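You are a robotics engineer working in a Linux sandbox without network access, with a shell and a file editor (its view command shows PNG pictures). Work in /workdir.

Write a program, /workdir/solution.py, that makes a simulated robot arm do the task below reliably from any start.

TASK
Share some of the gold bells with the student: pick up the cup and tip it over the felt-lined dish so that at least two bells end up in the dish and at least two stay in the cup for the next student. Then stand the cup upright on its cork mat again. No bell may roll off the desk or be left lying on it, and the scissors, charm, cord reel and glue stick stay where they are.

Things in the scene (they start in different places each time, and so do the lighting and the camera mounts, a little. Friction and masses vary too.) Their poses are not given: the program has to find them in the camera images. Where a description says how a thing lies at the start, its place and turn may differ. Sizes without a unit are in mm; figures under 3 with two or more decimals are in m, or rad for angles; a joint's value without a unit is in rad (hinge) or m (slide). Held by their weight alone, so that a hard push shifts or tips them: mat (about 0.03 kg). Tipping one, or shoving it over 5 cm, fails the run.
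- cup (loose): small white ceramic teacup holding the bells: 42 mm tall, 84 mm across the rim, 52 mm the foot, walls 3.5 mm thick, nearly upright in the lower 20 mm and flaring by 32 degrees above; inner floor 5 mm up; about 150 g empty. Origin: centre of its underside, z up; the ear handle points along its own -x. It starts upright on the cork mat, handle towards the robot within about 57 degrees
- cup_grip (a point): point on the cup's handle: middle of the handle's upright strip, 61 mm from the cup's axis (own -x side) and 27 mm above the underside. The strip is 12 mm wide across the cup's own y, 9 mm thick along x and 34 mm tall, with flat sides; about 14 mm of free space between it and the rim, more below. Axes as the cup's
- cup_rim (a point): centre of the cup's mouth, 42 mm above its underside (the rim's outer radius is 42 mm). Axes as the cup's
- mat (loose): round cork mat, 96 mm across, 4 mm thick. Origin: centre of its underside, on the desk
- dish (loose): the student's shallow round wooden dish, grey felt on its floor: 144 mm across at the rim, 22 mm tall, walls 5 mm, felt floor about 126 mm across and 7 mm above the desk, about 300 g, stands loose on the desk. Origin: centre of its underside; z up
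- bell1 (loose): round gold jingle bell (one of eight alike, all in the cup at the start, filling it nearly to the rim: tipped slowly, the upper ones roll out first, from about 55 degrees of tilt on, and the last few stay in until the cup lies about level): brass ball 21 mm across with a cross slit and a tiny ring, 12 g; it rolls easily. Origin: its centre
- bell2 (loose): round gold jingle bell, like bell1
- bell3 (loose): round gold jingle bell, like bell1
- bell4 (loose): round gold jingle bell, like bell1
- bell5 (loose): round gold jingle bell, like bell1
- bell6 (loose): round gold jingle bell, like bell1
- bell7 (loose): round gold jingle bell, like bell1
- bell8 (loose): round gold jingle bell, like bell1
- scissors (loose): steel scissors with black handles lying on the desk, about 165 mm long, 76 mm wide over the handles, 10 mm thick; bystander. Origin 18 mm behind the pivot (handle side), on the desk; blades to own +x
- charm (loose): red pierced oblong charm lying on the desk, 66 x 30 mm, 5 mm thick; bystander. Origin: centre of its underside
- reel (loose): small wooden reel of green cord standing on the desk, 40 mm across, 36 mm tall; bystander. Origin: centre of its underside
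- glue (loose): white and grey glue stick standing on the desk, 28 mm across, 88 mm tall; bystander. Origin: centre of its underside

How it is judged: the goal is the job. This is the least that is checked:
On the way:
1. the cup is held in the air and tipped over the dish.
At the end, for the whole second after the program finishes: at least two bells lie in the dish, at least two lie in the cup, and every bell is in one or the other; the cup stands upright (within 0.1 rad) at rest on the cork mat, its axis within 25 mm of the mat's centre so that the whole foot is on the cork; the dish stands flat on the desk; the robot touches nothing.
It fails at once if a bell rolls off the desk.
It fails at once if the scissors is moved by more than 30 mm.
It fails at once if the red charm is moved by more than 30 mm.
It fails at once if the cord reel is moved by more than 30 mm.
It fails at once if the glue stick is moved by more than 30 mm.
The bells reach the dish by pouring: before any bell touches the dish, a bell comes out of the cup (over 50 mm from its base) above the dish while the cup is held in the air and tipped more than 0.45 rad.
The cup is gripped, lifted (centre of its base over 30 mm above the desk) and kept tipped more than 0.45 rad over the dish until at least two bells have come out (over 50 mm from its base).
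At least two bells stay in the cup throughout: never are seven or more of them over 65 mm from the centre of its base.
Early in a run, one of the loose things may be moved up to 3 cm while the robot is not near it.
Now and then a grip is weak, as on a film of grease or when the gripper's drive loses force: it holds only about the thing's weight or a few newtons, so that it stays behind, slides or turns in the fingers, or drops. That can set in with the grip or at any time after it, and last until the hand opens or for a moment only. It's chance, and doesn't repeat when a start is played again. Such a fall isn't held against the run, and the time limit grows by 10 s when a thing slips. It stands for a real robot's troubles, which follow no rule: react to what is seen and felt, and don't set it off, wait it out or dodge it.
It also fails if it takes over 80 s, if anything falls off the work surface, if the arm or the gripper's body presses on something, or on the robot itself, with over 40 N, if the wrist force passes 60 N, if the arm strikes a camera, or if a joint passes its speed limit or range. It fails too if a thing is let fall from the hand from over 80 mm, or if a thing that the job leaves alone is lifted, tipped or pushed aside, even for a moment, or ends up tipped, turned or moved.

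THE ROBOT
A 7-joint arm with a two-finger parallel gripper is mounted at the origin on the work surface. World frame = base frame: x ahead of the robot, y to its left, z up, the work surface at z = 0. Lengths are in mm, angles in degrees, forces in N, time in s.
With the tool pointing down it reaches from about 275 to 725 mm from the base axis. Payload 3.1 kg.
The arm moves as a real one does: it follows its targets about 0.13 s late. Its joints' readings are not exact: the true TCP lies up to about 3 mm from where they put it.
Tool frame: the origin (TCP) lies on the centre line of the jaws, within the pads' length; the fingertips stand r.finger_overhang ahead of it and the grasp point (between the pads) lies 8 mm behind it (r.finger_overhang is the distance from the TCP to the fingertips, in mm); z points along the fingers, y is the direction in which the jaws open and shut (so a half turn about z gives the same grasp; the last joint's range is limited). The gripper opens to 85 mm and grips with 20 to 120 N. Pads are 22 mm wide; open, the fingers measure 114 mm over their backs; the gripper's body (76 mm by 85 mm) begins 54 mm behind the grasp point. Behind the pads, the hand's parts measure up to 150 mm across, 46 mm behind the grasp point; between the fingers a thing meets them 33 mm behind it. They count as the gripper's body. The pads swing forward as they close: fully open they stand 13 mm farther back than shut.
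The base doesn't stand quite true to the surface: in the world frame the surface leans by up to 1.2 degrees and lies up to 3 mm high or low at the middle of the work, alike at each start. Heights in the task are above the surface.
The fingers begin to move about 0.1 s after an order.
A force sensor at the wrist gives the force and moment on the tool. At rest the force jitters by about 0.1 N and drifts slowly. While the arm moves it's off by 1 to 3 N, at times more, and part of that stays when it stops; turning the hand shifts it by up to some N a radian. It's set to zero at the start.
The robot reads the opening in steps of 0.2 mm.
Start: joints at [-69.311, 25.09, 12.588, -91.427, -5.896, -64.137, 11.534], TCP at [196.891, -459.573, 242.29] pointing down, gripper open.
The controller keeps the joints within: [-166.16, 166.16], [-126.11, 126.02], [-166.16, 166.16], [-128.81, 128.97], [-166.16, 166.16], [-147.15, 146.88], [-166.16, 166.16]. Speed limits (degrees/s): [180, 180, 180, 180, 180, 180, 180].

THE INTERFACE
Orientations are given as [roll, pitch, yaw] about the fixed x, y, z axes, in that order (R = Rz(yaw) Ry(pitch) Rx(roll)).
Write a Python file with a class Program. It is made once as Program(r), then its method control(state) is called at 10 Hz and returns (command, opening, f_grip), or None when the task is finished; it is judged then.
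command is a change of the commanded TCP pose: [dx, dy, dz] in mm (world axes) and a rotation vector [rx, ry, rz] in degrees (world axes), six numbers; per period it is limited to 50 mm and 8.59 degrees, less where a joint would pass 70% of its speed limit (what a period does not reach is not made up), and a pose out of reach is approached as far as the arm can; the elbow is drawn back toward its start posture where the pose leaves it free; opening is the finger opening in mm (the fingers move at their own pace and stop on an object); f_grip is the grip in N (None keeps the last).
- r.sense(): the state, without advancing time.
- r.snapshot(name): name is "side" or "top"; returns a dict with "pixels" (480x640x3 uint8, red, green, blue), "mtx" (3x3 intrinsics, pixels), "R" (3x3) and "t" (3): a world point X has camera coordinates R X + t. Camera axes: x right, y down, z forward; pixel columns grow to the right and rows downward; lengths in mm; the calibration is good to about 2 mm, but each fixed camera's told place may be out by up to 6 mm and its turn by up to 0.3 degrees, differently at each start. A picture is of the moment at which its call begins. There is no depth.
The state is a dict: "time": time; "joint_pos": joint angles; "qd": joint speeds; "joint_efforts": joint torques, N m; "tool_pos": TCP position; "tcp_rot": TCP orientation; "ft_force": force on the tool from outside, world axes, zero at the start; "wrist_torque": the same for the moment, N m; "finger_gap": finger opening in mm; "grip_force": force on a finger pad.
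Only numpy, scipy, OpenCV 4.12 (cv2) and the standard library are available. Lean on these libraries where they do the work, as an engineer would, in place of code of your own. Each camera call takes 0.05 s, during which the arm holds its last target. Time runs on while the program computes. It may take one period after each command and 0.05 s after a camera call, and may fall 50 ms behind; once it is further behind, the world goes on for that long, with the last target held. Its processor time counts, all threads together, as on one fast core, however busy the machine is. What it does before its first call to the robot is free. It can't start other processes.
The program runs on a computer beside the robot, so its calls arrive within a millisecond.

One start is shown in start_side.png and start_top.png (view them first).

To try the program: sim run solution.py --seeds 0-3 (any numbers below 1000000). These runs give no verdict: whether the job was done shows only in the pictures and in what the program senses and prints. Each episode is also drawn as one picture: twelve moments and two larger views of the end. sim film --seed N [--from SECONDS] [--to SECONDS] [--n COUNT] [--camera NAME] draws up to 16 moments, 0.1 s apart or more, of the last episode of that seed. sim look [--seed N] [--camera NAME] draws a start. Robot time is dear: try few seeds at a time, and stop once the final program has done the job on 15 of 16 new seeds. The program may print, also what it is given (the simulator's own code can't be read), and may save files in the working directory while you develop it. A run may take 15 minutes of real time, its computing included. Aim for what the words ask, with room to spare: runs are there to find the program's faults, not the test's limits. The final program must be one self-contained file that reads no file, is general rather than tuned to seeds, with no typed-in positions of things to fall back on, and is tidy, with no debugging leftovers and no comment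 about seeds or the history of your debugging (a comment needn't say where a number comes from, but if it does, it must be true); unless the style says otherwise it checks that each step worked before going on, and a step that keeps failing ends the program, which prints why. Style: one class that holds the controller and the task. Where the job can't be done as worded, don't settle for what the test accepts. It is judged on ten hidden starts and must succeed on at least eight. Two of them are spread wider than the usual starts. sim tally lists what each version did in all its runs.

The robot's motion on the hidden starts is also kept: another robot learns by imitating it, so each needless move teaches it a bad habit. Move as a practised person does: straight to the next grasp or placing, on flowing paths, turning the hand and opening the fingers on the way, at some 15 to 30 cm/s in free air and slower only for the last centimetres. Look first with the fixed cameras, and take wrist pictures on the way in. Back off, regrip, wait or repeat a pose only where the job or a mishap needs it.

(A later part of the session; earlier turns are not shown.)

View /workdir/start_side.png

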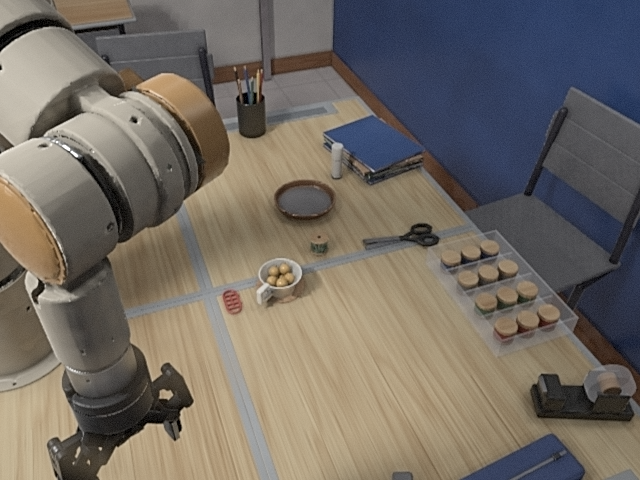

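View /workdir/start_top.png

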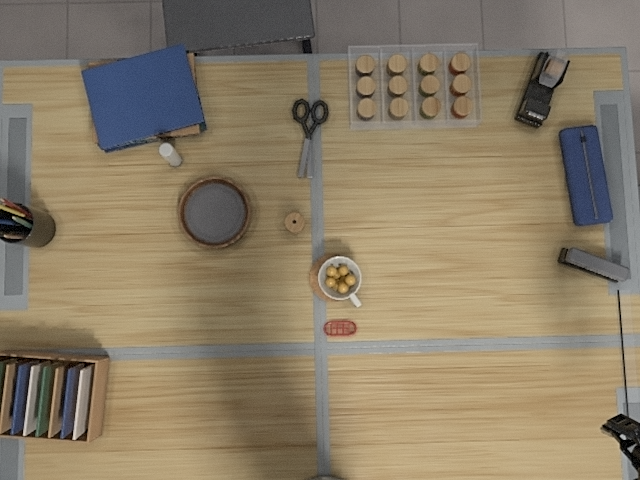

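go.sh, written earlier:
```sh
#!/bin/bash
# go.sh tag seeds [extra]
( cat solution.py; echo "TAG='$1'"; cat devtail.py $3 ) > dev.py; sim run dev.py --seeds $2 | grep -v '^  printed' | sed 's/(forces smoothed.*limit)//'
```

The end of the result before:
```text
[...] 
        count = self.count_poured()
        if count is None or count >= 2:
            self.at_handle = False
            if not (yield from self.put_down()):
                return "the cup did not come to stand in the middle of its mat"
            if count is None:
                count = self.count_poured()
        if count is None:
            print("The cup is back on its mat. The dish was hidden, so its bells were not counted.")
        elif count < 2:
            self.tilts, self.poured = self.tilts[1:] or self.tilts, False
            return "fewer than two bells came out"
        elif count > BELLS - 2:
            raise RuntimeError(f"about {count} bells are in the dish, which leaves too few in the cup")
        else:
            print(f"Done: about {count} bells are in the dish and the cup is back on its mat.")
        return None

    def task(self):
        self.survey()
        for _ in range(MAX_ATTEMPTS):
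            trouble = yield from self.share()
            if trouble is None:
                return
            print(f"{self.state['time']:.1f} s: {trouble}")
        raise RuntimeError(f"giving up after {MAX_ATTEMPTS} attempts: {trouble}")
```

```bash
cd /workdir && cat -n solution.py | sed -n 1,400p
```

```bash
cd /workdir && cat -n solution.py | sed -n 400,800p; cat t14.py; cat go.sh devtail.py
```

```text
     1	"""Pour some of the bells from the teacup into the dish and stand the cup back on its mat.
     2	
     3	The hand comes straight down and pinches the flat sides of the handle. Every motion is planned
     4	for the cup, as a posture [x, y, clearance above the desk, heading, tilt], and is a sum of
     5	overlapping smooth strokes, so that one move flows into the next. Units: mm, degrees, N, s.
     6	"""
     7	import cv2
     8	import numpy as np
     9	from scipy.ndimage import gaussian_filter1d
    10	from scipy.spatial.transform import Rotation
    11	
    12	# The robot and its cell
    13	PERIOD, GRAVITY = 0.1, 9810.0
    14	START_TCP = np.array([196.891, -459.573, 242.29])
    15	TOOL_LENGTH = 349.0                     # wrist centre to TCP
    16	DESK = (-5.55, 0.0095, -0.0072)         # desk height a + b x + c y, measured by touching it
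    17	WORK_CENTRE, WORK_HALF = np.array([550.0, 0.0]), np.array([240, 450])   # area searched
    18	CAMERAS = ("top", "side")
    19	CAMERA_TRUST = {"top": np.array([0.55, 0.7]), "side": np.array([0.45, 0.3])}   # along x, y
    20	GOLD_CONTRAST = {"top": 0.16, "side": 0.07}     # yellowness of a bell over that of the felt
    21	
    22	# The things
    23	BELLS, BELL_RADIUS = 8, 10.5
    24	MAT_TOP, MAT_RADIUS = 4.0, 48.0
    25	CUP_HEIGHT, RIM_RADIUS, FOOT_RADIUS = 42.0, 42.0, 26.0
    26	CUP_PROFILE = ((0.0, FOOT_RADIUS), (20.0, 28.3), (CUP_HEIGHT, RIM_RADIUS))      # height, radius
    27	HANDLE_BARS = (((-65.5, -56.5), (10, 44)), ((-65.5, -40), (37, 44)), ((-65.5, -28), (10, 17)))
    28	CUP_WINDOW = 72                         # half size of the cup's template
    29	DISH_TOP, DISH_RADIUS, FELT_TOP, FELT_RADIUS = 22.0, 72.0, 7.0, 60.5
    30	REEL_TOP, REEL_RADIUS, GLUE_TOP, GLUE_RADIUS = 36.0, 20.0, 88.0, 14.0
    31	
    32	# The way the job is done
    33	X, Y, Z, HEADING, TILT = range(5)
    34	GRIP = np.array([-60.0, 0.0, 19.0])     # the TCP in the cup's frame
    35	OPENING, FIRM_GRIP, SOFT_GRIP = 42.0, 80.0, 25.0
    36	HANDLE_GAP = (8.5, 14.0)                # finger gap when the handle is held
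    37	FREE_SPEED, CARRY_SPEED = 280.0, 230.0
    38	HOVER = 60.0                            # the fingertips pass over the cup
    39	CARRY = 22.0                            # low, so that a slipping cup meets the desk before it spills
    40	OVER_DISH, POUR_CLEARANCE = 36.0, 25.0
    41	LIP_CLEARANCE = 37.0                    # passes over bells that lie in the dish
    42	SPOUT = 60.0                            # bearing of the pouring lip from the cup's own +x
    43	POUR_TILTS = (62.0, 69.0, 73.0)         # the upper bells are out by the first; the rest are retries
    44	WRIST_REACH = 590.0                     # comfortable distance of the wrist from the base axis
    45	INNER_REACH = 390.0                     # any nearer, the upright hand folds the elbow close to its limit
    46	MAX_ATTEMPTS = 5
    47	
    48	# Wrist moments in a firm grip (N m), fitted to recorded carries and pours
    49	FORCE_ERROR_LEVER = 0.031               # per N of force reading
    50	LEAN_MOMENT, SWAY_MOMENT = 1.2, 0.9     # per g of gravity and of acceleration across the tool
    51	CUP_MOMENT = {False: 0.125, True: 0.09}   # of the cup about the jaws, before and after pouring
    52	
    53	
    54	class Program:
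    55	    def __init__(self, r):
    56	        self.r = r
    57	        self.state = r.sense()
    58	        self.wood = {}                  # colour of the desk in each camera
    59	        self.bias = {}                  # correction to what each camera sees
    60	        self.sharpness = {}             # quality of each camera's unobstructed fit to the cup
    61	        self.cup = None                 # x, y, height it stands at, heading
    62	        self.mat = self.dish = self.reel = self.glue = None
    63	        self.side = 1                   # +1: pour over the cup's left lip, -1: over its right
    64	        self.tilts = POUR_TILTS
    65	        self.holding = self.poured = False
    66	        self.at_handle = False          # the open pads are on either side of the handle
    67	        self.tare = np.zeros(2)
    68	        self.surprises = []             # wrist moments that a firm grip does not explain
    69	
    70	        heading = self.state["tcp_rot"][2]
    71	        origin = START_TCP - self.turn(heading).apply(GRIP)
    72	        self.home = np.array([*origin[:2], origin[2] - self.desk(origin), heading, 0.0])
    73	        self.goal = self.home.copy()    # the posture once all strokes are done
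    74	        self.strokes = []
    75	        self.clock = self.made_up = 0.0
    76	        self.trail = [self.home] * 2    # the postures and the poses last sent
    77	        self.sent = [self.tool_pose(self.home)] * 3
    78	        self.opening, self.squeeze = OPENING, FIRM_GRIP
    79	        self.steps = self.task()
    80	
    81	    # ---------------------------------------------------------------- controller
    82	
    83	    def control(self, state):
    84	        self.state = state
    85	        try:
    86	            next(self.steps)
    87	        except StopIteration:
    88	            return None
    89	        except RuntimeError as reason:
    90	            print(f"Stopped at {state['time']:.1f} s: {reason}")
    91	            return None
    92	        self.clock += PERIOD
    93	        self.trail = [self.trail[-1], self.posture()]
    94	        position, rotation = self.tool_pose(self.trail[-1])
    95	        last_position, last_rotation = self.last_target()
    96	        shift, twist = position - last_position, rotation * last_rotation.inv()
    97	        self.sent = self.sent[1:] + [(position, rotation)]
    98	        return np.r_[shift, twist.as_rotvec(degrees=True)], self.opening, self.squeeze
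    99	
   100	    def last_target(self):
   101	        """The pose last sent, or the arm's own if it dropped part of a command and has settled elsewhere."""
   102	        position, rotation = self.sent[-1]
   103	        actual = Rotation.from_euler("xyz", self.state["tcp_rot"], degrees=True)
   104	        settled = np.linalg.norm(position - self.sent[0][0]) < 1.5 and self.clock > self.made_up + 0.6
   105	        astray = (np.linalg.norm(self.state["tool_pos"] - position) > 6
   106	                  or np.degrees((actual * rotation.inv()).magnitude()) > 2)
   107	        if settled and astray:
   108	            self.made_up = self.clock
   109	            return self.state["tool_pos"], actual
   110	        return position, rotation
   111	
   112	    @staticmethod
   113	    def turn(heading):
   114	        return Rotation.from_euler("z", heading, degrees=True)
   115	
   116	    @staticmethod
   117	    def along(heading):
   118	        return np.stack([np.cos(np.radians(heading)), np.sin(np.radians(heading))], -1)
   119	
   120	    @staticmethod
   121	    def bearing(xy):
   122	        return np.degrees(np.arctan2(xy[1], xy[0]))
   123	
   124	    @staticmethod
   125	    def desk(xy):
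   126	        return DESK[0] + DESK[1] * xy[0] + DESK[2] * xy[1]
   127	
   128	    def lip_height(self, tilt):
   129	        """Height of the lip above the lowest point of the tilted cup."""
   130	        return max(0.0, self.along(tilt) @ [CUP_HEIGHT, FOOT_RADIUS - RIM_RADIUS])
   131	
   132	    def tool_pose(self, posture):
   133	        """TCP pose for a posture. The cup tilts about its lip, its lowest point keeping its height."""
   134	        spout = np.r_[self.along(self.side * SPOUT), 0.0]
   135	        heading = self.turn(posture[HEADING])
   136	        cup = heading * Rotation.from_rotvec(posture[TILT] * np.cross([0, 0, 1], spout), degrees=True)
   137	        lip = RIM_RADIUS * spout + [0, 0, CUP_HEIGHT]
   138	        lip_place = posture[:3] + heading.apply(RIM_RADIUS * spout)
   139	        lip_place[Z] += self.desk(posture) + self.lip_height(posture[TILT])
   140	        return lip_place + cup.apply(GRIP - lip), cup * Rotation.from_euler("x", 180, degrees=True)
   141	
   142	    def stroke(self, duration, delay=0.0, xy=None, z=None, heading=None, tilt=None, via=None):
   143	        """Schedule a smooth move of the given parts of the posture, on top of those under way.
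   144	
   145	        via: evenly spaced rows of x, y (and clearance) to follow in place of the straight line.
   146	        """
   147	        goal = self.goal.copy()
   148	        for index, value in ((slice(0, 2), xy), (Z, z), (HEADING, heading), (TILT, tilt)):
   149	            if value is not None:
   150	                goal[index] = value
   151	        path = np.linspace(self.goal, goal, 2 if via is None else len(via))
   152	        if via is not None:
   153	            path[:, :via.shape[1]] = via
   154	        self.goal = path[-1]
   155	        self.strokes.append((self.clock + delay, duration, path - self.goal))
   156	
   157	    def posture(self):
   158	        self.strokes = [s for s in self.strokes if self.clock < s[0] + s[1] - 1e-6]
   159	        posture = self.goal.copy()
   160	        for start, duration, path in self.strokes:
   161	            done = self.ease(self.clock - start, duration)
   162	            posture += [np.interp(done, np.linspace(0, 1, len(path)), part) for part in path.T]
   163	        return posture
   164	
   165	    @staticmethod
   166	    def ease(time, duration):
   167	        """Share of a stroke done: gathers speed, cruises, and slows down."""
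   168	        ramp = min(0.7, duration / 2)
   169	        time = np.clip(time, 0, duration)
   170	
   171	        def travelled(t):
   172	            t = max(t, 0.0)
   173	            return t - ramp / 2 if t > ramp else (t - ramp / np.pi * np.sin(np.pi * t / ramp)) / 2
   174	
   175	        return (travelled(time) - travelled(time - duration + ramp)) / (duration - ramp)
   176	
   177	    @staticmethod
   178	    def travel_time(distance, speed):
   179	        return 0.7 + distance / speed
   180	
   181	    @staticmethod
   182	    def length(points):
   183	        return np.linalg.norm(np.diff(points, axis=0), axis=1).sum()
   184	
   185	    def halt(self):
   186	        """Stop one period short of the last target, which the arm has not reached yet."""
   187	        self.goal, self.strokes = self.trail[0], []
   188	
   189	    def run(self, seconds=None, press_limit=None):
   190	        """Let the strokes run, for a time or to their end. False if a slip or a contact cut them short."""
   191	        if seconds is None:
   192	            seconds = max((s[0] + s[1] for s in self.strokes), default=self.clock) - self.clock
   193	        free = self.state["ft_force"][2]
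   194	        for _ in range(int(np.ceil(seconds / PERIOD - 1e-6))):
   195	            yield
   196	            pressed = press_limit is not None and self.state["ft_force"][2] - free > press_limit
   197	            if pressed or (self.holding and self.slipping()):
   198	                self.halt()
   199	                return False
   200	        return True
   201	
   202	    # ---------------------------------------------------------------- touch
   203	
   204	    def moment(self):
   205	        """Moment about the tool's x and y, less the part that comes with the sensor's force error."""
   206	        to_tool = Rotation.from_euler("xyz", self.state["tcp_rot"], degrees=True).inv()
   207	        force, torque = to_tool.apply([self.state["ft_force"], self.state["wrist_torque"]])
   208	        return torque[:2] - 0.031 * np.array([-force[1], force[0]])
   209	
   210	    def handle_held(self):
   211	        return HANDLE_GAP[0] < self.state["finger_gap"] < HANDLE_GAP[1]
   212	
   213	    def expected_moment(self):
   214	        """What moment() reads in a firm grip, given the tool's lean and its acceleration."""
   215	        (before, _), (now, rotation), (after, _) = self.sent
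   216	        down, sway = rotation.inv().apply([[0, 0, -1], (before - 2 * now + after) / PERIOD ** 2 / GRAVITY])
   217	        lean = LEAN_MOMENT * down - SWAY_MOMENT * sway
   218	        return self.tare + [-lean[1], lean[0] - CUP_MOMENT[self.poured] * down[2]]
   219	
   220	    def slipping(self):
   221	        """Has the grip gone slack, or has the cup turned in it so that it rests or drags on something?"""
   222	        if not self.handle_held() or self.state["grip_force"] < FIRM_GRIP / 2:
   223	            return True
   224	        tcp = self.state["tool_pos"]
   225	        if tcp[2] - self.desk(tcp) < GRIP[2] + self.cup[Z] + 8:     # not off the ground yet
   226	            self.surprises = []
   227	            return False
   228	
   229	        self.surprises.append(self.moment() - self.expected_moment())
   230	        recent = np.vstack([np.zeros((14, 2)), self.surprises])[-14:]
   231	        drift = 0.6 * np.median(recent[:-5], 0)         # the sensor's zero wanders as the hand turns
   232	        tilt = self.trail[0][TILT]
   233	        sudden, brief, lasting = (np.linalg.norm(np.median(recent[-n:], 0) - drift) - 0.1 * np.sin(np.radians(tilt))
   234	                                  for n in (1, 3, 5))
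   235	        if sudden > 0.5 or brief > 0.22 or lasting > 0.14:
   236	            return True
   237	
   238	        # Just after the lift, and now and then while the moment is in doubt, ask the side camera.
   239	        lifted = len(self.surprises) == 2
   240	        if tilt < 2 and (lifted or (lasting > 0.09 and len(self.surprises) % 3 == 0)):
   241	            droop = self.droop()
   242	            if droop is not None:
   243	                return droop > 9
   244	        return lifted and recent[-2:, 1].mean() > 0.115
   245	
   246	    # ---------------------------------------------------------------- vision
   247	
   248	    def shoot(self, name):
   249	        state = self.r.sense()
   250	        shot = dict(self.r.snapshot(name), name=name, state=state)
   251	        shot["eye"] = -shot["R"].T @ shot["t"]
   252	        if name not in self.wood:
   253	            view = self.plan_view(shot, WORK_CENTRE, WORK_HALF, 0, 6)
   254	            self.wood[name] = [float(np.median(c)) for c in self.chroma(view)]
   255	        return shot
   256	
   257	    def look(self, names=CAMERAS):
   258	        """Pictures taken one by one as they are asked for: each holds the arm up a little."""
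   259	        return map(self.shoot, names)
   260	
   261	    def plan_view(self, shot, centre, half, height, step=1.0):
   262	        """The picture projected on the plane at a height above the desk; rows along x, columns along y."""
   263	        nx, ny = (np.broadcast_to(half, 2) / step).astype(int)
   264	        corner = centre - self.bias.get(shot["name"], 0) - step * np.array([nx, ny])
   265	        grid = np.array([[0, step, corner[0]], [step, 0, corner[1]],
   266	                         [step * DESK[2], step * DESK[1], self.desk(corner) + height]])
   267	        warp = shot["mtx"] @ (shot["R"] @ grid + np.outer(shot["t"], [0, 0, 1]))
   268	        view = cv2.warpPerspective(shot["pixels"], warp, (2 * ny + 1, 2 * nx + 1),
   269	                                   flags=cv2.INTER_LINEAR | cv2.WARP_INVERSE_MAP,
   270	                                   borderMode=cv2.BORDER_REPLICATE)
   271	        return view.astype(np.float32) + 4
   272	
   273	    @staticmethod
   274	    def chroma(view):
   275	        red, green, blue = cv2.split(view)
   276	        return 2 * blue / (red + green), red / green
   277	
   278	    def tones(self, shot, *window):
   279	        """Plan views of greyness (china and felt 1, desk 0, gold -1) and redness (cork 1, desk 0)."""
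   280	        grey, red = self.chroma(self.plan_view(shot, *window))
   281	        wood = self.wood[shot["name"]]
   282	        return np.clip((grey - wood[0]) / 0.17, -1, 1), np.clip((red - wood[1]) / 0.09, -1, 1)
   283	
   284	    @staticmethod
   285	    def ring(inner, outer, step=1.0):
   286	        n = int(outer / step)
   287	        radius = step * np.hypot(*np.mgrid[-n:n + 1, -n:n + 1])
   288	        return ((radius >= inner) & (radius <= outer)).astype(np.uint8)
   289	
   290	    def ring_mean(self, image, inner, outer, step=1.0):
   291	        kernel = self.ring(inner, outer, step)
   292	        return cv2.filter2D(image, -1, kernel / kernel.sum())
   293	
   294	    @staticmethod
   295	    def peak(score, centre, step=1.0):
   296	        index = np.unravel_index(score.argmax(), score.shape)
   297	        return centre + step * (np.array(index) - np.array(score.shape) // 2), float(score[index])
   298	
   299	    @staticmethod
   300	    def edges(image):
   301	        return cv2.GaussianBlur(image, (0, 0), 1) - cv2.GaussianBlur(image, (0, 0), 4)
   302	
   303	    def outline_score(self, image, mask):
   304	        """How well the mask's outline fits a plan view at each shift (1: a perfect edge all round)."""
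   305	        outline = self.edges(mask)
   306	        return cv2.matchTemplate(image, outline, cv2.TM_CCORR) / np.vdot(outline, mask)
   307	
   308	    def circle(self, height, radius):
   309	        return np.c_[radius * self.along(np.arange(0, 360, 9)), np.full(40, height)]
   310	
   311	    def silhouette(self, shot, parts, origin, half, height):
   312	        """Plan view mask of convex parts that stand at origin (x, y, height above the desk)."""
   313	        eye = shot["eye"] - origin - [0, 0, self.desk(origin)]
   314	        mask = np.zeros((2 * half + 1, 2 * half + 1), np.uint8)
   315	        for part in parts:
   316	            flat = eye + (part - eye) * (height - origin[2] - eye[2]) / (part[:, 2:] - eye[2])
   317	            hull = cv2.convexHull(np.round((flat[:, 1::-1] + half) * 16).astype(np.int32))
   318	            cv2.fillConvexPoly(mask, hull, 1, shift=4)
   319	        return mask.astype(np.float32)
   320	
   321	    def cup_mask(self, shot, origin, heading=None):
   322	        rings = [self.circle(*level) for level in CUP_PROFILE]
   323	        parts = [np.vstack(rings[:2]), np.vstack(rings[1:])]
   324	        if heading is not None:
   325	            turn = self.turn(heading)
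   326	            parts += [turn.apply([(x, y, z) for x in xs for y in (-6, 6) for z in zs]) for xs, zs in HANDLE_BARS]
   327	        return self.silhouette(shot, parts, origin, CUP_WINDOW, origin[2] + CUP_HEIGHT)
   328	
   329	    def hand_mask(self, shot, origin, half):
   330	        """Plan view mask, at the height of the cup's rim, of what the hand and wrist hide."""
   331	        state = shot["state"]
   332	        fingers = state["finger_gap"] / 2 + 16
   333	
   334	        def slab(x, y, z):
   335	            return [(i * x, j * y, z) for i in (-1, 1) for j in (-1, 1)]
   336	
   337	        parts = [slab(12, fingers, 11) + slab(12, fingers, -30),
   338	                 slab(14, fingers, -25) + slab(20, 66, -65) + slab(20, 45, -105),
   339	                 np.vstack([self.circle(-70, 42), self.circle(-TOOL_LENGTH, 42)]),
   340	                 np.vstack([self.circle(60 - TOOL_LENGTH, 90), self.circle(-60 - TOOL_LENGTH, 90)])]
   341	        tool = Rotation.from_euler("xyz", state["tcp_rot"], degrees=True)
   342	        tcp = state["tool_pos"] - origin - [0, 0, self.desk(origin)]
   343	        return self.silhouette(shot, [tcp + tool.apply(part) for part in parts], origin, half, origin[2] + CUP_HEIGHT)
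   344	
   345	    def china(self, shot, origin, span=0):
   346	        grey = self.tones(shot, origin[:2], CUP_WINDOW + span, origin[2] + CUP_HEIGHT)[0]
   347	        return np.maximum(grey, 0) * (1 - self.hand_mask(shot, origin, CUP_WINDOW + span))
   348	
   349	    def spot_cup(self, top):
   350	        """Rough place of the cup: a white ring with gold inside and desk outside."""
   351	        grey = self.tones(top, WORK_CENTRE, WORK_HALF, MAT_TOP + CUP_HEIGHT, 3)[0]
   352	        ring = self.ring_mean(grey, 32, 41, 3)
   353	        rest = np.maximum(self.ring_mean(grey, 0, 20, 3), self.ring_mean(grey, 46, 55, 3))
   354	        xy, score = self.peak(ring - np.maximum(rest, 0), WORK_CENTRE, 3)
   355	        if score < 0.45:
   356	            raise RuntimeError("no upright cup is in sight")
   357	        return xy
   358	
   359	    def fit_cup(self, shot, origin, span):
   360	        return self.peak(self.outline_score(self.china(shot, origin, span), self.cup_mask(shot, origin)), origin[:2])
   361	
   362	    def fit_heading(self, shots, origin, guess, spread):
   363	        views = [(shot, self.edges(self.china(shot, origin))) for shot in shots]
   364	
   365	        def best(headings):
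   366	            return max(headings, key=lambda h: sum(np.vdot(v, self.cup_mask(s, origin, h)) for s, v in views))
   367	
   368	        return best(best(guess + np.arange(-spread, spread + 1, 6)) + np.arange(-4, 5))
   369	
   370	    def find_mat(self, shots, near):
   371	        """The cork's edge, as far as the cup and the arm leave it in sight."""
   372	        half, span = 58, 55
   373	        radius = np.hypot(*np.mgrid[-half:half + 1, -half:half + 1]) - MAT_RADIUS
   374	        edge = (np.clip(-radius / 2, -1, 1) * (np.abs(radius) < 7)).astype(np.float32)
   375	        score = 0
   376	        for shot in shots:
   377	            grey, red = self.tones(shot, near, half + span, MAT_TOP)
   378	            score = score + cv2.matchTemplate((red - 0.4) * (grey < 0.3), edge / np.abs(edge).sum(), cv2.TM_CCORR)
   379	        return self.peak(score, near)
   380	
   381	    def spot_dish(self, top):
   382	        """Rough place of the dish: a grey disc in a wooden ring."""
   383	        grey = self.tones(top, WORK_CENTRE, WORK_HALF, FELT_TOP, 3)[0]
   384	        felt = np.minimum(self.ring_mean(grey, 48, 61, 3), self.ring_mean(grey, 0, 48, 3))
   385	        xy, score = self.peak(felt - np.maximum(self.ring_mean(grey, 65, 76, 3), -0.3), WORK_CENTRE, 3)
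   386	        if score < 0.7:
   387	            raise RuntimeError("the dish is not in sight")
   388	        return xy
   389	
   390	    def fit_dish(self, shot, span):
   391	        """Place of the dish from the felt's edge and the wooden rim's, and the quality of the fit."""
   392	        origin, half = np.r_[self.dish, 0], 96
   393	        felt, mouth, rim = (self.silhouette(shot, [self.circle(*level)], origin, half, FELT_TOP) for level in (
   394	            (FELT_TOP, FELT_RADIUS), (DISH_TOP, DISH_RADIUS - 5), (DISH_TOP, DISH_RADIUS + 1)))
   395	        grey, red = self.tones(shot, self.dish, half + span, FELT_TOP)
   396	        score = self.outline_score(np.maximum(grey, 0), felt * mouth) + self.outline_score(np.maximum(red, 0), rim)
   397	        return self.peak(score / 2, self.dish)
   398	
   399	    def find_reel(self, shots, near, half):
   400	        """A dark hole in a plain cap, seen at the reel's height by both cameras."""
```

```text
   400	        """A dark hole in a plain cap, seen at the reel's height by both cameras."""
   401	        holes = []
   402	        for shot in shots:
   403	            light = np.log(self.plan_view(shot, near, half, REEL_TOP, 2)[..., 0])
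   404	            cap = self.ring_mean(light, 8, 15, 2)
   405	            blotches = np.sqrt(np.maximum(self.ring_mean(light ** 2, 8, 15, 2) - cap ** 2, 0))
   406	            holes.append(np.maximum(np.minimum(cap - self.ring_mean(light, 0, 3, 2), 0.5) - 2 * blotches, 0))
   407	        xy, score = self.peak(np.sqrt(holes[0] * cv2.dilate(holes[1], self.ring(0, 22, 2))), near, 2)
   408	        return xy if score > 0.28 else None
   409	
   410	    def find_glue(self, shots, near, half):
   411	        """A small pale blob on the bare desk, which the side camera sees standing up."""
   412	        top, side = shots
   413	        grey = self.tones(top, near, half, 50, 3)[0]
   414	        light = cv2.GaussianBlur(np.log(self.plan_view(top, near, half, 50, 3)[..., 2]), (0, 0), 1.5)
   415	        brighter = np.clip((light - self.ring_mean(light, 27, 39, 3)) / 0.1 + 0.5, 0, 1)
   416	        pale = self.ring_mean(np.maximum(grey, 0) * brighter, 0, 13, 3)
   417	        bare = self.ring_mean((np.abs(grey) < 0.4).astype(np.float32), 27, 42, 3)
   418	        column = np.min([self.tones(side, near, half, z, 3)[0] for z in (20, 45, 70)], 0)
   419	        standing = np.clip(2 * cv2.dilate(self.ring_mean(column, 0, 8, 3), self.ring(0, 15, 3)), 0.5, 1)
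   420	        xy, score = self.peak((pale - cv2.dilate(pale, self.ring(36, 39, 3))) * bare * standing, near, 3)
   421	        return xy if score > 0.3 else None
   422	
   423	    def count_poured(self):
   424	        """Number of bells in the dish, or None if the arm hides part of it from both cameras."""
   425	        for shot in self.look():
   426	            centre, quality = self.fit_dish(shot, 40)
   427	            rim = self.tones(shot, centre, 71, DISH_TOP)[0][self.ring(68, 71) > 0]
   428	            if quality < 0.25 or np.mean(rim > 0.6) > 0.05:
   429	                continue
   430	            red, green, blue = cv2.split(self.plan_view(shot, centre, 62, FELT_TOP + BELL_RADIUS))
   431	            yellow = cv2.GaussianBlur(np.log(green * green / (red * blue)), (0, 0), 1.5)[self.ring(0, 62) > 0]
   432	            area = np.sum(yellow > np.median(yellow) + GOLD_CONTRAST[shot["name"]])
   433	            sight = shot["eye"] - [*centre, 0]
   434	            return round(area * sight[2] / np.linalg.norm(sight) / (np.pi * (BELL_RADIUS + 0.8) ** 2))
   435	        return None
   436	
   437	    def survey(self):
   438	        """Find everything, and let the cup set the two cameras in agreement."""
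   439	        shots = list(self.look())
   440	        rough = np.r_[self.spot_cup(shots[0]), MAT_TOP]
   441	        fits = {shot["name"]: self.fit_cup(shot, rough, 25) for shot in shots}
   442	        xy = sum(CAMERA_TRUST[name] * fit[0] for name, fit in fits.items())
   443	        self.bias = {name: xy - fit[0] for name, fit in fits.items()}
   444	        self.sharpness = {name: max(fit[1], 0.25) for name, fit in fits.items()}
   445	        origin = np.r_[xy, MAT_TOP]
   446	        self.cup = np.r_[origin, self.fit_heading(shots, origin, self.bearing(xy), 108)]
   447	        self.mat = self.find_mat(shots, xy)[0]
   448	        self.dish = self.spot_dish(shots[0])
   449	        self.reel = self.find_reel(shots, WORK_CENTRE, WORK_HALF)
   450	        self.glue = self.find_glue(shots, WORK_CENTRE, WORK_HALF)
   451	
   452	    def sight_cup(self, shot, origin):
   453	        """Place of an upright cup near origin, or None if this camera does not show it well."""
   454	        xy, quality = self.fit_cup(shot, origin, 40)
   455	        found = np.r_[xy, origin[2]]
   456	        mask = self.cup_mask(shot, found)
   457	        outline = self.edges(mask) * mask
   458	        in_sight = 1 - np.vdot(outline, self.hand_mask(shot, found, CUP_WINDOW)) / outline.sum()
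   459	        return xy if in_sight > 0.55 and quality > 0.6 * in_sight * self.sharpness[shot["name"]] else None
   460	
   461	    def update_cup(self, spread):
   462	        """Follow the standing cup if it has moved, and turned by up to spread. False if it is not in sight."""
   463	        for shot in self.look(("side", "top")):
   464	            xy = self.sight_cup(shot, self.cup[:3])
   465	            if xy is not None:
   466	                if np.linalg.norm(xy - self.cup[:2]) > 4:
   467	                    origin = np.r_[xy, self.cup[Z]]
   468	                    self.cup = np.r_[origin, self.fit_heading([shot], origin, self.cup[HEADING], spread)]
   469	                return True
   470	        return False
   471	
   472	    def droop(self):
   473	        """How far below its place in the upright hand the side camera sees the cup; None if it cannot tell."""
   474	        if self.in_dish(self.trail[0], margin=30):
   475	            return None
   476	        side = self.shoot("side")
   477	        tcp, heading = side["state"]["tool_pos"], side["state"]["tcp_rot"][2]
   478	        origin = tcp - self.turn(heading).apply(GRIP) - [0, 0, self.desk(tcp)]
   479	        xy = self.sight_cup(side, origin)
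   480	        if xy is None:
   481	            return None
   482	        sight = side["eye"] - origin
   483	        return (xy - origin[:2]) @ sight[:2] * sight[2] / (sight[:2] @ sight[:2])
   484	
   485	    def update_dish(self, shots, span=40):
   486	        """Follow the dish if it has moved. False if it is not in sight."""
   487	        for shot in shots:
   488	            xy, quality = self.fit_dish(shot, span)
   489	            if quality > 0.24:
   490	                self.dish = xy
   491	                return True
   492	        return False
   493	
   494	    def update_mat(self, shots):
   495	        xy, quality = self.find_mat(shots, self.mat)
   496	        if quality > 0.35:
   497	            self.mat = xy
   498	
   499	    def update_bystanders(self, shots):
   500	        if self.reel is not None and (reel := self.find_reel(shots, self.reel, 64)) is not None:
   501	            self.reel = reel
   502	        if self.glue is not None and (glue := self.find_glue(shots, self.glue, 84)) is not None:
   503	            self.glue = glue
   504	
   505	    # ---------------------------------------------------------------- planning
   506	
   507	    def hand_place(self, xy, heading):
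   508	        return xy + GRIP[0] * self.along(heading)
   509	
   510	    def cramp(self, xy, heading):
   511	        """How far the upright hand comes inside its comfortable reach, at worst."""
   512	        return max(0.0, INNER_REACH - np.linalg.norm(self.hand_place(xy, heading), axis=-1).min())
   513	
   514	    def arcs(self, xy, heading):
   515	        """Paths from the current goal to a place, straight and bowed: (bow, points, headings)."""
   516	        share = np.linspace(0, 1, 61)
   517	        chord = xy - self.goal[:2]
   518	        across = np.outer(np.sin(np.pi * share), self.along(self.bearing(chord) + 90))
   519	        headings = self.goal[HEADING] + share * (heading - self.goal[HEADING])
   520	        for bow in np.linspace(-0.25, 0.25, 21) * np.linalg.norm(chord):
   521	            yield abs(bow), self.goal[:2] + np.outer(share, chord) + bow * across, headings
   522	
   523	    def clearance_needed(self, xy, heading):
   524	        """Height at which the upright cup and the hand clear what stands near each given place."""
   525	        hand = self.hand_place(xy, heading)
   526	        need = np.full(len(xy), CARRY if self.reel is not None else REEL_TOP + 12)
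   527	        for place, radius, height, cup_room, hand_room in (
   528	                (self.dish, DISH_RADIUS, OVER_DISH, 38, 30),
   529	                (self.reel, REEL_RADIUS, REEL_TOP + 12, 52, 42),
   530	                (self.glue, GLUE_RADIUS, GLUE_TOP + 12, 60, 75)):
   531	            if place is not None:
   532	                near = ((np.linalg.norm(xy - place, axis=1) < radius + cup_room)
   533	                        | (np.linalg.norm(hand - place, axis=1) < radius + hand_room))
   534	                need[near] = np.maximum(need[near], height)
   535	        return need
   536	
   537	    def route(self, xy, heading):
   538	        """The gentlest arc to a place that keeps the cup low: rows of x, y, clearance."""
   539	        options = []
   540	        for bow, points, headings in self.arcs(xy, heading):
   541	            need = self.clearance_needed(points, headings)
   542	            apart = np.linalg.norm(points[:, None] - points, axis=2)
   543	            heights = np.max(need - 0.4 * np.maximum(apart - 8, 0), axis=1)
   544	            reach = np.linalg.norm(points, axis=1)
   545	            strain = self.cramp(points, headings) + max(0, reach.max() - max(690, reach[0], reach[-1]))
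   546	            options.append((heights.mean() + 0.1 * bow + strain, np.c_[points, heights]))
   547	        points = min(options, key=lambda option: option[0])[1]
   548	        points[:, Z] = gaussian_filter1d(points[:, Z], 2, mode="nearest")
   549	        return points
   550	
   551	    def pouring_place(self):
   552	        """Place and heading that put the lip over the dish's middle, with the arm at ease and in the clear."""
   553	        options = []
   554	        for direction in self.bearing(self.dish) + self.side * np.arange(60, 131, 5):
   555	            heading = direction - self.side * SPOUT
   556	            places = self.dish - np.outer(RIM_RADIUS + np.array([5, -10]), self.along(direction))
   557	            need = self.clearance_needed(places, heading)
   558	            xy = places[np.argmin(need)]
   559	            position, rotation = self.tool_pose(np.r_[xy, POUR_CLEARANCE, heading, POUR_TILTS[0]])
   560	            *hand, wrist = position - np.outer([40, 80, 120, 160, TOOL_LENGTH], rotation.apply([0, 0, 1]))
   561	            cost = abs(np.hypot(*wrist[:2]) - WRIST_REACH) + 3 * self.cramp(xy, heading) + 4 * need.min()
   562	            if self.glue is not None:
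   563	                gap = min(np.linalg.norm(point - [*self.glue, min(point[2], GLUE_TOP)]) for point in hand)
   564	                cost += 10 * max(0, GLUE_RADIUS + 70 - gap)
   565	            options.append((cost, xy, heading))
   566	        return min(options, key=lambda option: option[0])[1:]
   567	
   568	    def sweep(self, xy, z, heading):
   569	        """Schedule a move of the empty hand, bowed just enough to keep off the base; returns its duration."""
   570	        points = min(self.arcs(xy, heading), key=lambda arc: 0.1 * arc[0] + self.cramp(*arc[1:]))[1]
   571	        duration = max(self.travel_time(self.length(points), FREE_SPEED),
   572	                       self.travel_time(abs(heading - self.goal[HEADING]), 90))
   573	        self.stroke(duration, via=points, z=z, heading=heading)
   574	        return duration
   575	
   576	    def carry(self, xy, heading, delay):
   577	        """Schedule the rise to carrying height and the trip to a place; returns the time to arrival."""
   578	        points = self.route(xy, heading)
   579	        rise = points[0, Z] - self.goal[Z]
   580	        self.stroke(0.4 + abs(rise) / 100, z=points[0, Z])
   581	        delay = max(delay, 0.1 + rise / 100)
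   582	        duration = max(self.travel_time(self.length(points), CARRY_SPEED),
   583	                       self.travel_time(abs(heading - self.goal[HEADING]), 70))
   584	        self.stroke(duration, delay, via=points, heading=heading)
   585	        return delay + duration
   586	
   587	    def in_dish(self, xy, margin=0.0):
   588	        return np.linalg.norm(xy[:2] - self.dish) < DISH_RADIUS + margin
   589	
   590	    def resting_place(self):
   591	        """The nearest place where a cup that can only be dragged may stand flat: x, y, height."""
   592	        xy, heading = self.goal[:2], self.goal[HEADING]
   593	        if self.in_dish(xy + FOOT_RADIUS / 2 * self.along(heading)):
   594	            return np.r_[self.dish + 19 * self.along(heading), FELT_TOP]
   595	        places = xy + np.mgrid[-90:91:6, -90:91:6].reshape(2, -1).T
   596	        from_mat = np.linalg.norm(places - self.mat, axis=1)
   597	        flat = (from_mat < 14) | (from_mat > MAT_RADIUS + FOOT_RADIUS + 6)
   598	        need = self.clearance_needed(places, heading)
   599	        best = np.argmin(np.linalg.norm(places - xy, axis=1) + 200 * (~flat | (need > need.min())))
   600	        return np.r_[places[best], MAT_TOP if from_mat[best] < MAT_RADIUS else 0.0]
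   601	
   602	    # ---------------------------------------------------------------- the task
   603	
   604	    def reach(self):
   605	        """Bring the open hand down around the handle, checking the cup's place on the way in."""
   606	        self.opening = OPENING
   607	        hover = self.cup[Z] + HOVER
   608	        if self.goal[Z] < hover:
   609	            self.stroke(0.7, z=hover)
   610	            yield from self.run(0.5)
   611	        duration = self.sweep(self.cup[:2], hover, self.cup[HEADING])
   612	        yield from self.run(duration - 0.8)
   613	        if not self.in_dish(self.cup):
   614	            self.update_cup(spread=18)
   615	        moved = np.linalg.norm(self.cup[:2] - self.goal[:2]) > 0.5
   616	        self.stroke(0.8, xy=self.cup[:2], heading=self.cup[HEADING])
   617	        self.stroke(0.9, 0.6 if moved else 0.5, z=self.cup[Z])
   618	        yield from self.run(0.7)
   619	        return (yield from self.run(press_limit=8))
   620	
   621	    def pinch(self):
   622	        """Close on the handle, and meanwhile see whether anything has been moved."""
   623	        readings = [self.moment()]
   624	        yield
   625	        self.opening, self.squeeze = 0.0, FIRM_GRIP
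   626	        readings.append(self.moment())
   627	        yield
   628	        self.tare = np.median([*readings, self.moment()], 0)
   629	        shots = list(self.look())
   630	        self.update_dish(shots)
   631	        self.update_bystanders(shots)
   632	        for _ in range(8):
   633	            yield
   634	            if self.state["grip_force"] > 0.8 * FIRM_GRIP:
   635	                self.holding = self.handle_held()
   636	                break
   637	        return self.holding
   638	
   639	    def release(self):
   640	        self.holding = False
   641	        self.opening = OPENING
   642	        yield from self.run(0.3)
   643	
   644	    def pour(self, tilt):
   645	        """Carry the cup to the dish and tip it, slowly while the bells are leaving."""
   646	        self.side = -1 if self.dish[1] > 0 else 1
   647	        arrival = self.clock + self.carry(*self.pouring_place(), delay=0.3)
   648	        if not (yield from self.run(arrival - 1.3 - self.clock)):
   649	            return False
   650	        expected = self.dish
   651	        self.update_dish(self.look())
   652	        self.stroke(1.1, xy=self.goal[:2] + self.dish - expected)
   653	        if not (yield from self.run(arrival - 0.4 - self.clock)):
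   654	            return False
   655	        self.stroke(1.5, tilt=38)
   656	        self.stroke(1.1, 0.5, z=POUR_CLEARANCE)
   657	        self.stroke(self.travel_time(tilt - 38, 14), 0.8, z=LIP_CLEARANCE - self.lip_height(tilt), tilt=tilt)
   658	        firm = yield from self.run()
   659	        self.poured = self.goal[TILT] > tilt - 4
   660	        return firm
   661	
   662	    def bring_back(self):
   663	        """Right the cup and carry it to just above the mat."""
   664	        self.update_mat(self.look())
   665	        righting = 1.8 if self.goal[TILT] else 0.0
   666	        if righting:
   667	            self.stroke(righting, tilt=0)
   668	        arrival = self.carry(self.mat, self.standing_heading(), delay=max(righting - 0.7, 0.3))
   669	        return (yield from self.run(arrival - 0.3))
   670	
   671	    def standing_heading(self):
   672	        """The least turn that leaves the fingers room to open at the mat."""
   673	        headings = self.goal[HEADING] + np.array([0, 15, -15, 30, -30, 45, -45])
   674	        return headings[np.argmin(self.clearance_needed(np.tile(self.mat, (len(headings), 1)), headings))]
   675	
   676	    def lower(self, height, speed):
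   677	        """Lower the cup until it stands, and let go."""
   678	        self.holding = False
   679	        self.stroke(self.travel_time(abs(self.goal[Z] - height), speed), z=height + 0.6)
   680	        yield from self.run(press_limit=8)
   681	        yield from self.run(0.1)
   682	        self.cup = np.r_[self.goal[:2], height, self.goal[HEADING]]
   683	        yield from self.release()
   684	
   685	    def withdraw(self):
   686	        """Rise off the handle, and high enough to leave the cup in the side camera's sight."""
   687	        self.stroke(1.1, z=self.cup[Z] + 2 * HOVER)
   688	        yield from self.run()
   689	
   690	    def recover(self):
   691	        """After a slip, stand the cup nearby and open. True if the pads are ready around the handle."""
   692	        self.holding = False
   693	        yield from self.run(0.3)
   694	        dish_known = not self.in_dish(self.goal, margin=110) or self.update_dish(self.look(), span=120)
   695	        if not self.handle_held():
   696	            yield from self.search(stand_back=not dish_known)
   697	            return False
   698	        place = self.resting_place() if dish_known else np.r_[self.goal[:2], 0.0]
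   699	        duration = max(self.travel_time(np.linalg.norm(place[:2] - self.goal[:2]), 120),
   700	                       self.travel_time(self.goal[TILT], 60))
   701	        self.stroke(duration, xy=place[:2], tilt=0)
   702	        yield from self.run(duration - 0.6)
   703	        self.squeeze = SOFT_GRIP        # lets the cup turn back as it settles
   704	        yield from self.lower(place[Z], speed=40)
   705	        if not dish_known:
   706	            yield from self.search(stand_back=True)
   707	            return False
   708	        seen = None if self.in_dish(self.cup) else self.sight_cup(self.shoot("side"), self.cup[:3])
   709	        if seen is not None:
   710	            ahead = self.along(self.cup[HEADING])
   711	            slide = np.clip((seen - self.cup[:2]) @ ahead, -15, 15)
   712	            self.cup[:2] += slide * ahead * (abs(slide) > 4)
   713	        if np.linalg.norm(self.cup[:3] - self.goal[:3]) > 2:
   714	            self.stroke(0.5, xy=self.cup[:2], z=self.cup[Z])
   715	            yield from self.run()
   716	        return True
   717	
   718	    def search(self, stand_back=False):
   719	        """Find the cup again: where it last stood or, with the arm out of the cameras' way, anywhere."""
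   720	        yield from self.release()
   721	        self.stroke(self.travel_time(self.goal[TILT], 60), tilt=0)
   722	        yield from self.withdraw()
   723	        if not stand_back and not self.in_dish(self.cup) and self.update_cup(spread=42):
   724	            return
   725	        self.sweep(self.home[:2], self.home[Z], self.home[HEADING])
   726	        yield from self.run()
   727	        shots = list(self.look())
   728	        if not self.update_dish(shots, span=180):
   729	            raise RuntimeError("the dish is no longer in sight")
   730	        if self.in_dish(self.cup):      # it does not stand out against the felt, so trust where it was put
   731	            self.cup[Z] = FELT_TOP
   732	            return
   733	        xy = self.fit_cup(shots[0], np.r_[self.spot_cup(shots[0]), MAT_TOP], 10)[0]
   734	        origin = np.r_[xy, MAT_TOP if np.linalg.norm(xy - self.mat) < MAT_RADIUS else 0.0]
   735	        self.cup = np.r_[origin, self.fit_heading(shots, origin, self.bearing(xy), 108)]
   736	
   737	    def pick_up(self):
   738	        """Grip the handle; if that fails, get ready for another try."""
   739	        if (self.at_handle or (yield from self.reach())) and (yield from self.pinch()):
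   740	            return True
   741	        self.at_handle = self.handle_held()
   742	        yield from self.release() if self.at_handle else self.search()
   743	        return False
   744	
   745	    def put_down(self):
   746	        """Stand the cup on its mat and withdraw. True if it is then seen near the mat's middle."""
   747	        yield from self.lower(MAT_TOP, speed=120)
   748	        yield from self.withdraw()
   749	        if not self.update_cup(spread=0):
   750	            yield from self.search(stand_back=True)
   751	        return np.linalg.norm(self.cup[:2] - self.mat) < 17
   752	
   753	    def share(self):
   754	        """One attempt at what is left of the job. Returns what went wrong, or None when it is done."""
   755	        if not (self.holding or (yield from self.pick_up())):
   756	            return "the handle could not be gripped"
   757	
   758	        if not ((self.poured or (yield from self.pour(self.tilts[0]))) and (yield from self.bring_back())):
   759	            self.at_handle = yield from self.recover()
   760	            return "the cup slipped in the grip"
   761	
   762	        count = self.count_poured()
   763	        if count is None or count >= 2:
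   764	            self.at_handle = False
   765	            if not (yield from self.put_down()):
   766	                return "the cup did not come to stand in the middle of its mat"
   767	            if count is None:
   768	                count = self.count_poured()
   769	        if count is None:
   770	            print("The cup is back on its mat. The dish was hidden, so its bells were not counted.")
   771	        elif count < 2:
   772	            self.tilts, self.poured = self.tilts[1:] or self.tilts, False
   773	            return "fewer than two bells came out"
   774	        elif count > BELLS - 2:
   775	            raise RuntimeError(f"about {count} bells are in the dish, which leaves too few in the cup")
   776	        else:
   777	            print(f"Done: about {count} bells are in the dish and the cup is back on its mat.")
   778	        return None
   779	
   780	    def task(self):
   781	        self.survey()
   782	        for _ in range(MAX_ATTEMPTS):
   783	            trouble = yield from self.share()
   784	            if trouble is None:
   785	                return
   786	            print(f"{self.state['time']:.1f} s: {trouble}")
   787	        raise RuntimeError(f"giving up after {MAX_ATTEMPTS} attempts: {trouble}")
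from solution import *
import pickle,glob,time
np.set_printoptions(precision=0,suppress=True,linewidth=200,legacy='1.25')
class R:
    def __init__(s,d):s.d=d
    def snapshot(s,n):return s.d[n]
    def sense(s):return s.d['state']
class P(Program):
    sc=None
    def peak(s,*a):
        o=Program.peak(*a);s.sc.append(round(o[1],2));return o
ims=[]
for f in sorted(glob.glob('data/cap_*')):
    p=P(R(pickle.load(open(f,'rb'))));p.sc=[]
    try:p.survey()
    except RuntimeError as e: print(e)
    print(p.cup,round(p.cup[3]-p.bearing(p.cup)),p.bias['top']-p.bias['side'],p.mat-p.cup[:2],p.dish,p.reel,p.glue,p.sc)
    v=p.plan_view(p.shoot('top'),WORK_CENTRE,WORK_HALF,30,2.4).clip(0,255).astype(np.uint8)[...,::-1].copy()
    px=lambda x:tuple(np.round(((x-WORK_CENTRE+WORK_HALF)/2.4)[::-1]).astype(int).tolist())
    for x,r in((p.cup[:2],21),(p.dish,33),(p.reel,12),(p.glue,12)):
        if x is not None:cv2.circle(v,px(x),r,(0,0,255))
    cv2.line(v,px(p.hand_place(p.cup[:2],p.cup[3])),px(p.cup[:2]-90*p.along(p.cup[3])),(255,0,0));ims.append(v[::-1,::-1])
cv2.imwrite('pics/f.png',np.vstack([np.hstack(ims[5*i:5*i+5]) for i in range(8)]))
#!/bin/bash
# go.sh tag seeds [extra]
( cat solution.py; echo "TAG='$1'"; cat devtail.py $3 ) > dev.py; sim run dev.py --seeds $2 | grep -v '^  printed' | sed 's/(forces smoothed.*limit)//'

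import pickle, time as _t, os
_Base = Program
class Program(_Base):
    def __init__(s, r):
        s.log=[]; s.pics=[]; super().__init__(r)
    def shoot(s,n):
        S=super().shoot(n); s.pics.append((s.state['time'],s.posture(),[S])); return S
    def fit_dish(s,shot,span):
        o=super().fit_dish(shot,span); print('  %.1f dish %s'%(s.state['time'],shot['name']),o[0]-s.dish,round(o[1],2)); return o
    def find_mat(s,shots,near):
        o=super().find_mat(shots,near); print('  %.1f mat'%s.state['time'],o[0]-near,round(o[1],2)); return o
    def update_cup(s,spread):
        a=s.cup.copy();o=super().update_cup(spread); print('  %.1f cup'%s.state['time'],o,s.cup-a); return o
    def survey(s):
        super().survey(); np.set_printoptions(precision=1,suppress=True,legacy='1.25')
        print('cup',s.cup,'mat',s.mat-s.cup[:2],'dish',s.dish,'reel',s.reel,'glue',s.glue)
    def inject(s,o): return o
    def control(s, st):
        o=super().control(st)
        s.log.append(dict(st=st,posture=s.posture(),holding=s.holding,tare=s.tare,m=s.moment(),sent=s.sent[-1][0],dish=s.dish,opening=s.opening,sur=list(s.surprises)))
        if o is None:
            end=[dict(s.r.snapshot(n),name=n) for n in CAMERAS]
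            name='runs/%s_%d.pkl'%(TAG,round(s.pics[0][2][0]['eye'][0]*100))
            keep={k:getattr(s,k) for k in('wood','bias','sharpness','cup','mat','dish','reel','glue','side')}
            pickle.dump((s.log,s.pics,end,keep),open(name,'wb')); print('dish',s.dish,name)
            return o
        return s.inject(o)
    def droop(s):
        o=super().droop(); print('  %.1f droop'%s.state['time'],o and round(o,1),np.ravel(s.surprises[-2:])*100); return o
    def halt(s):
        print('  %.1f HALT'%s.state['time'],s.trail[1],round(s.state['grip_force']),np.ravel(s.surprises[-4:])*100); super().halt()
```

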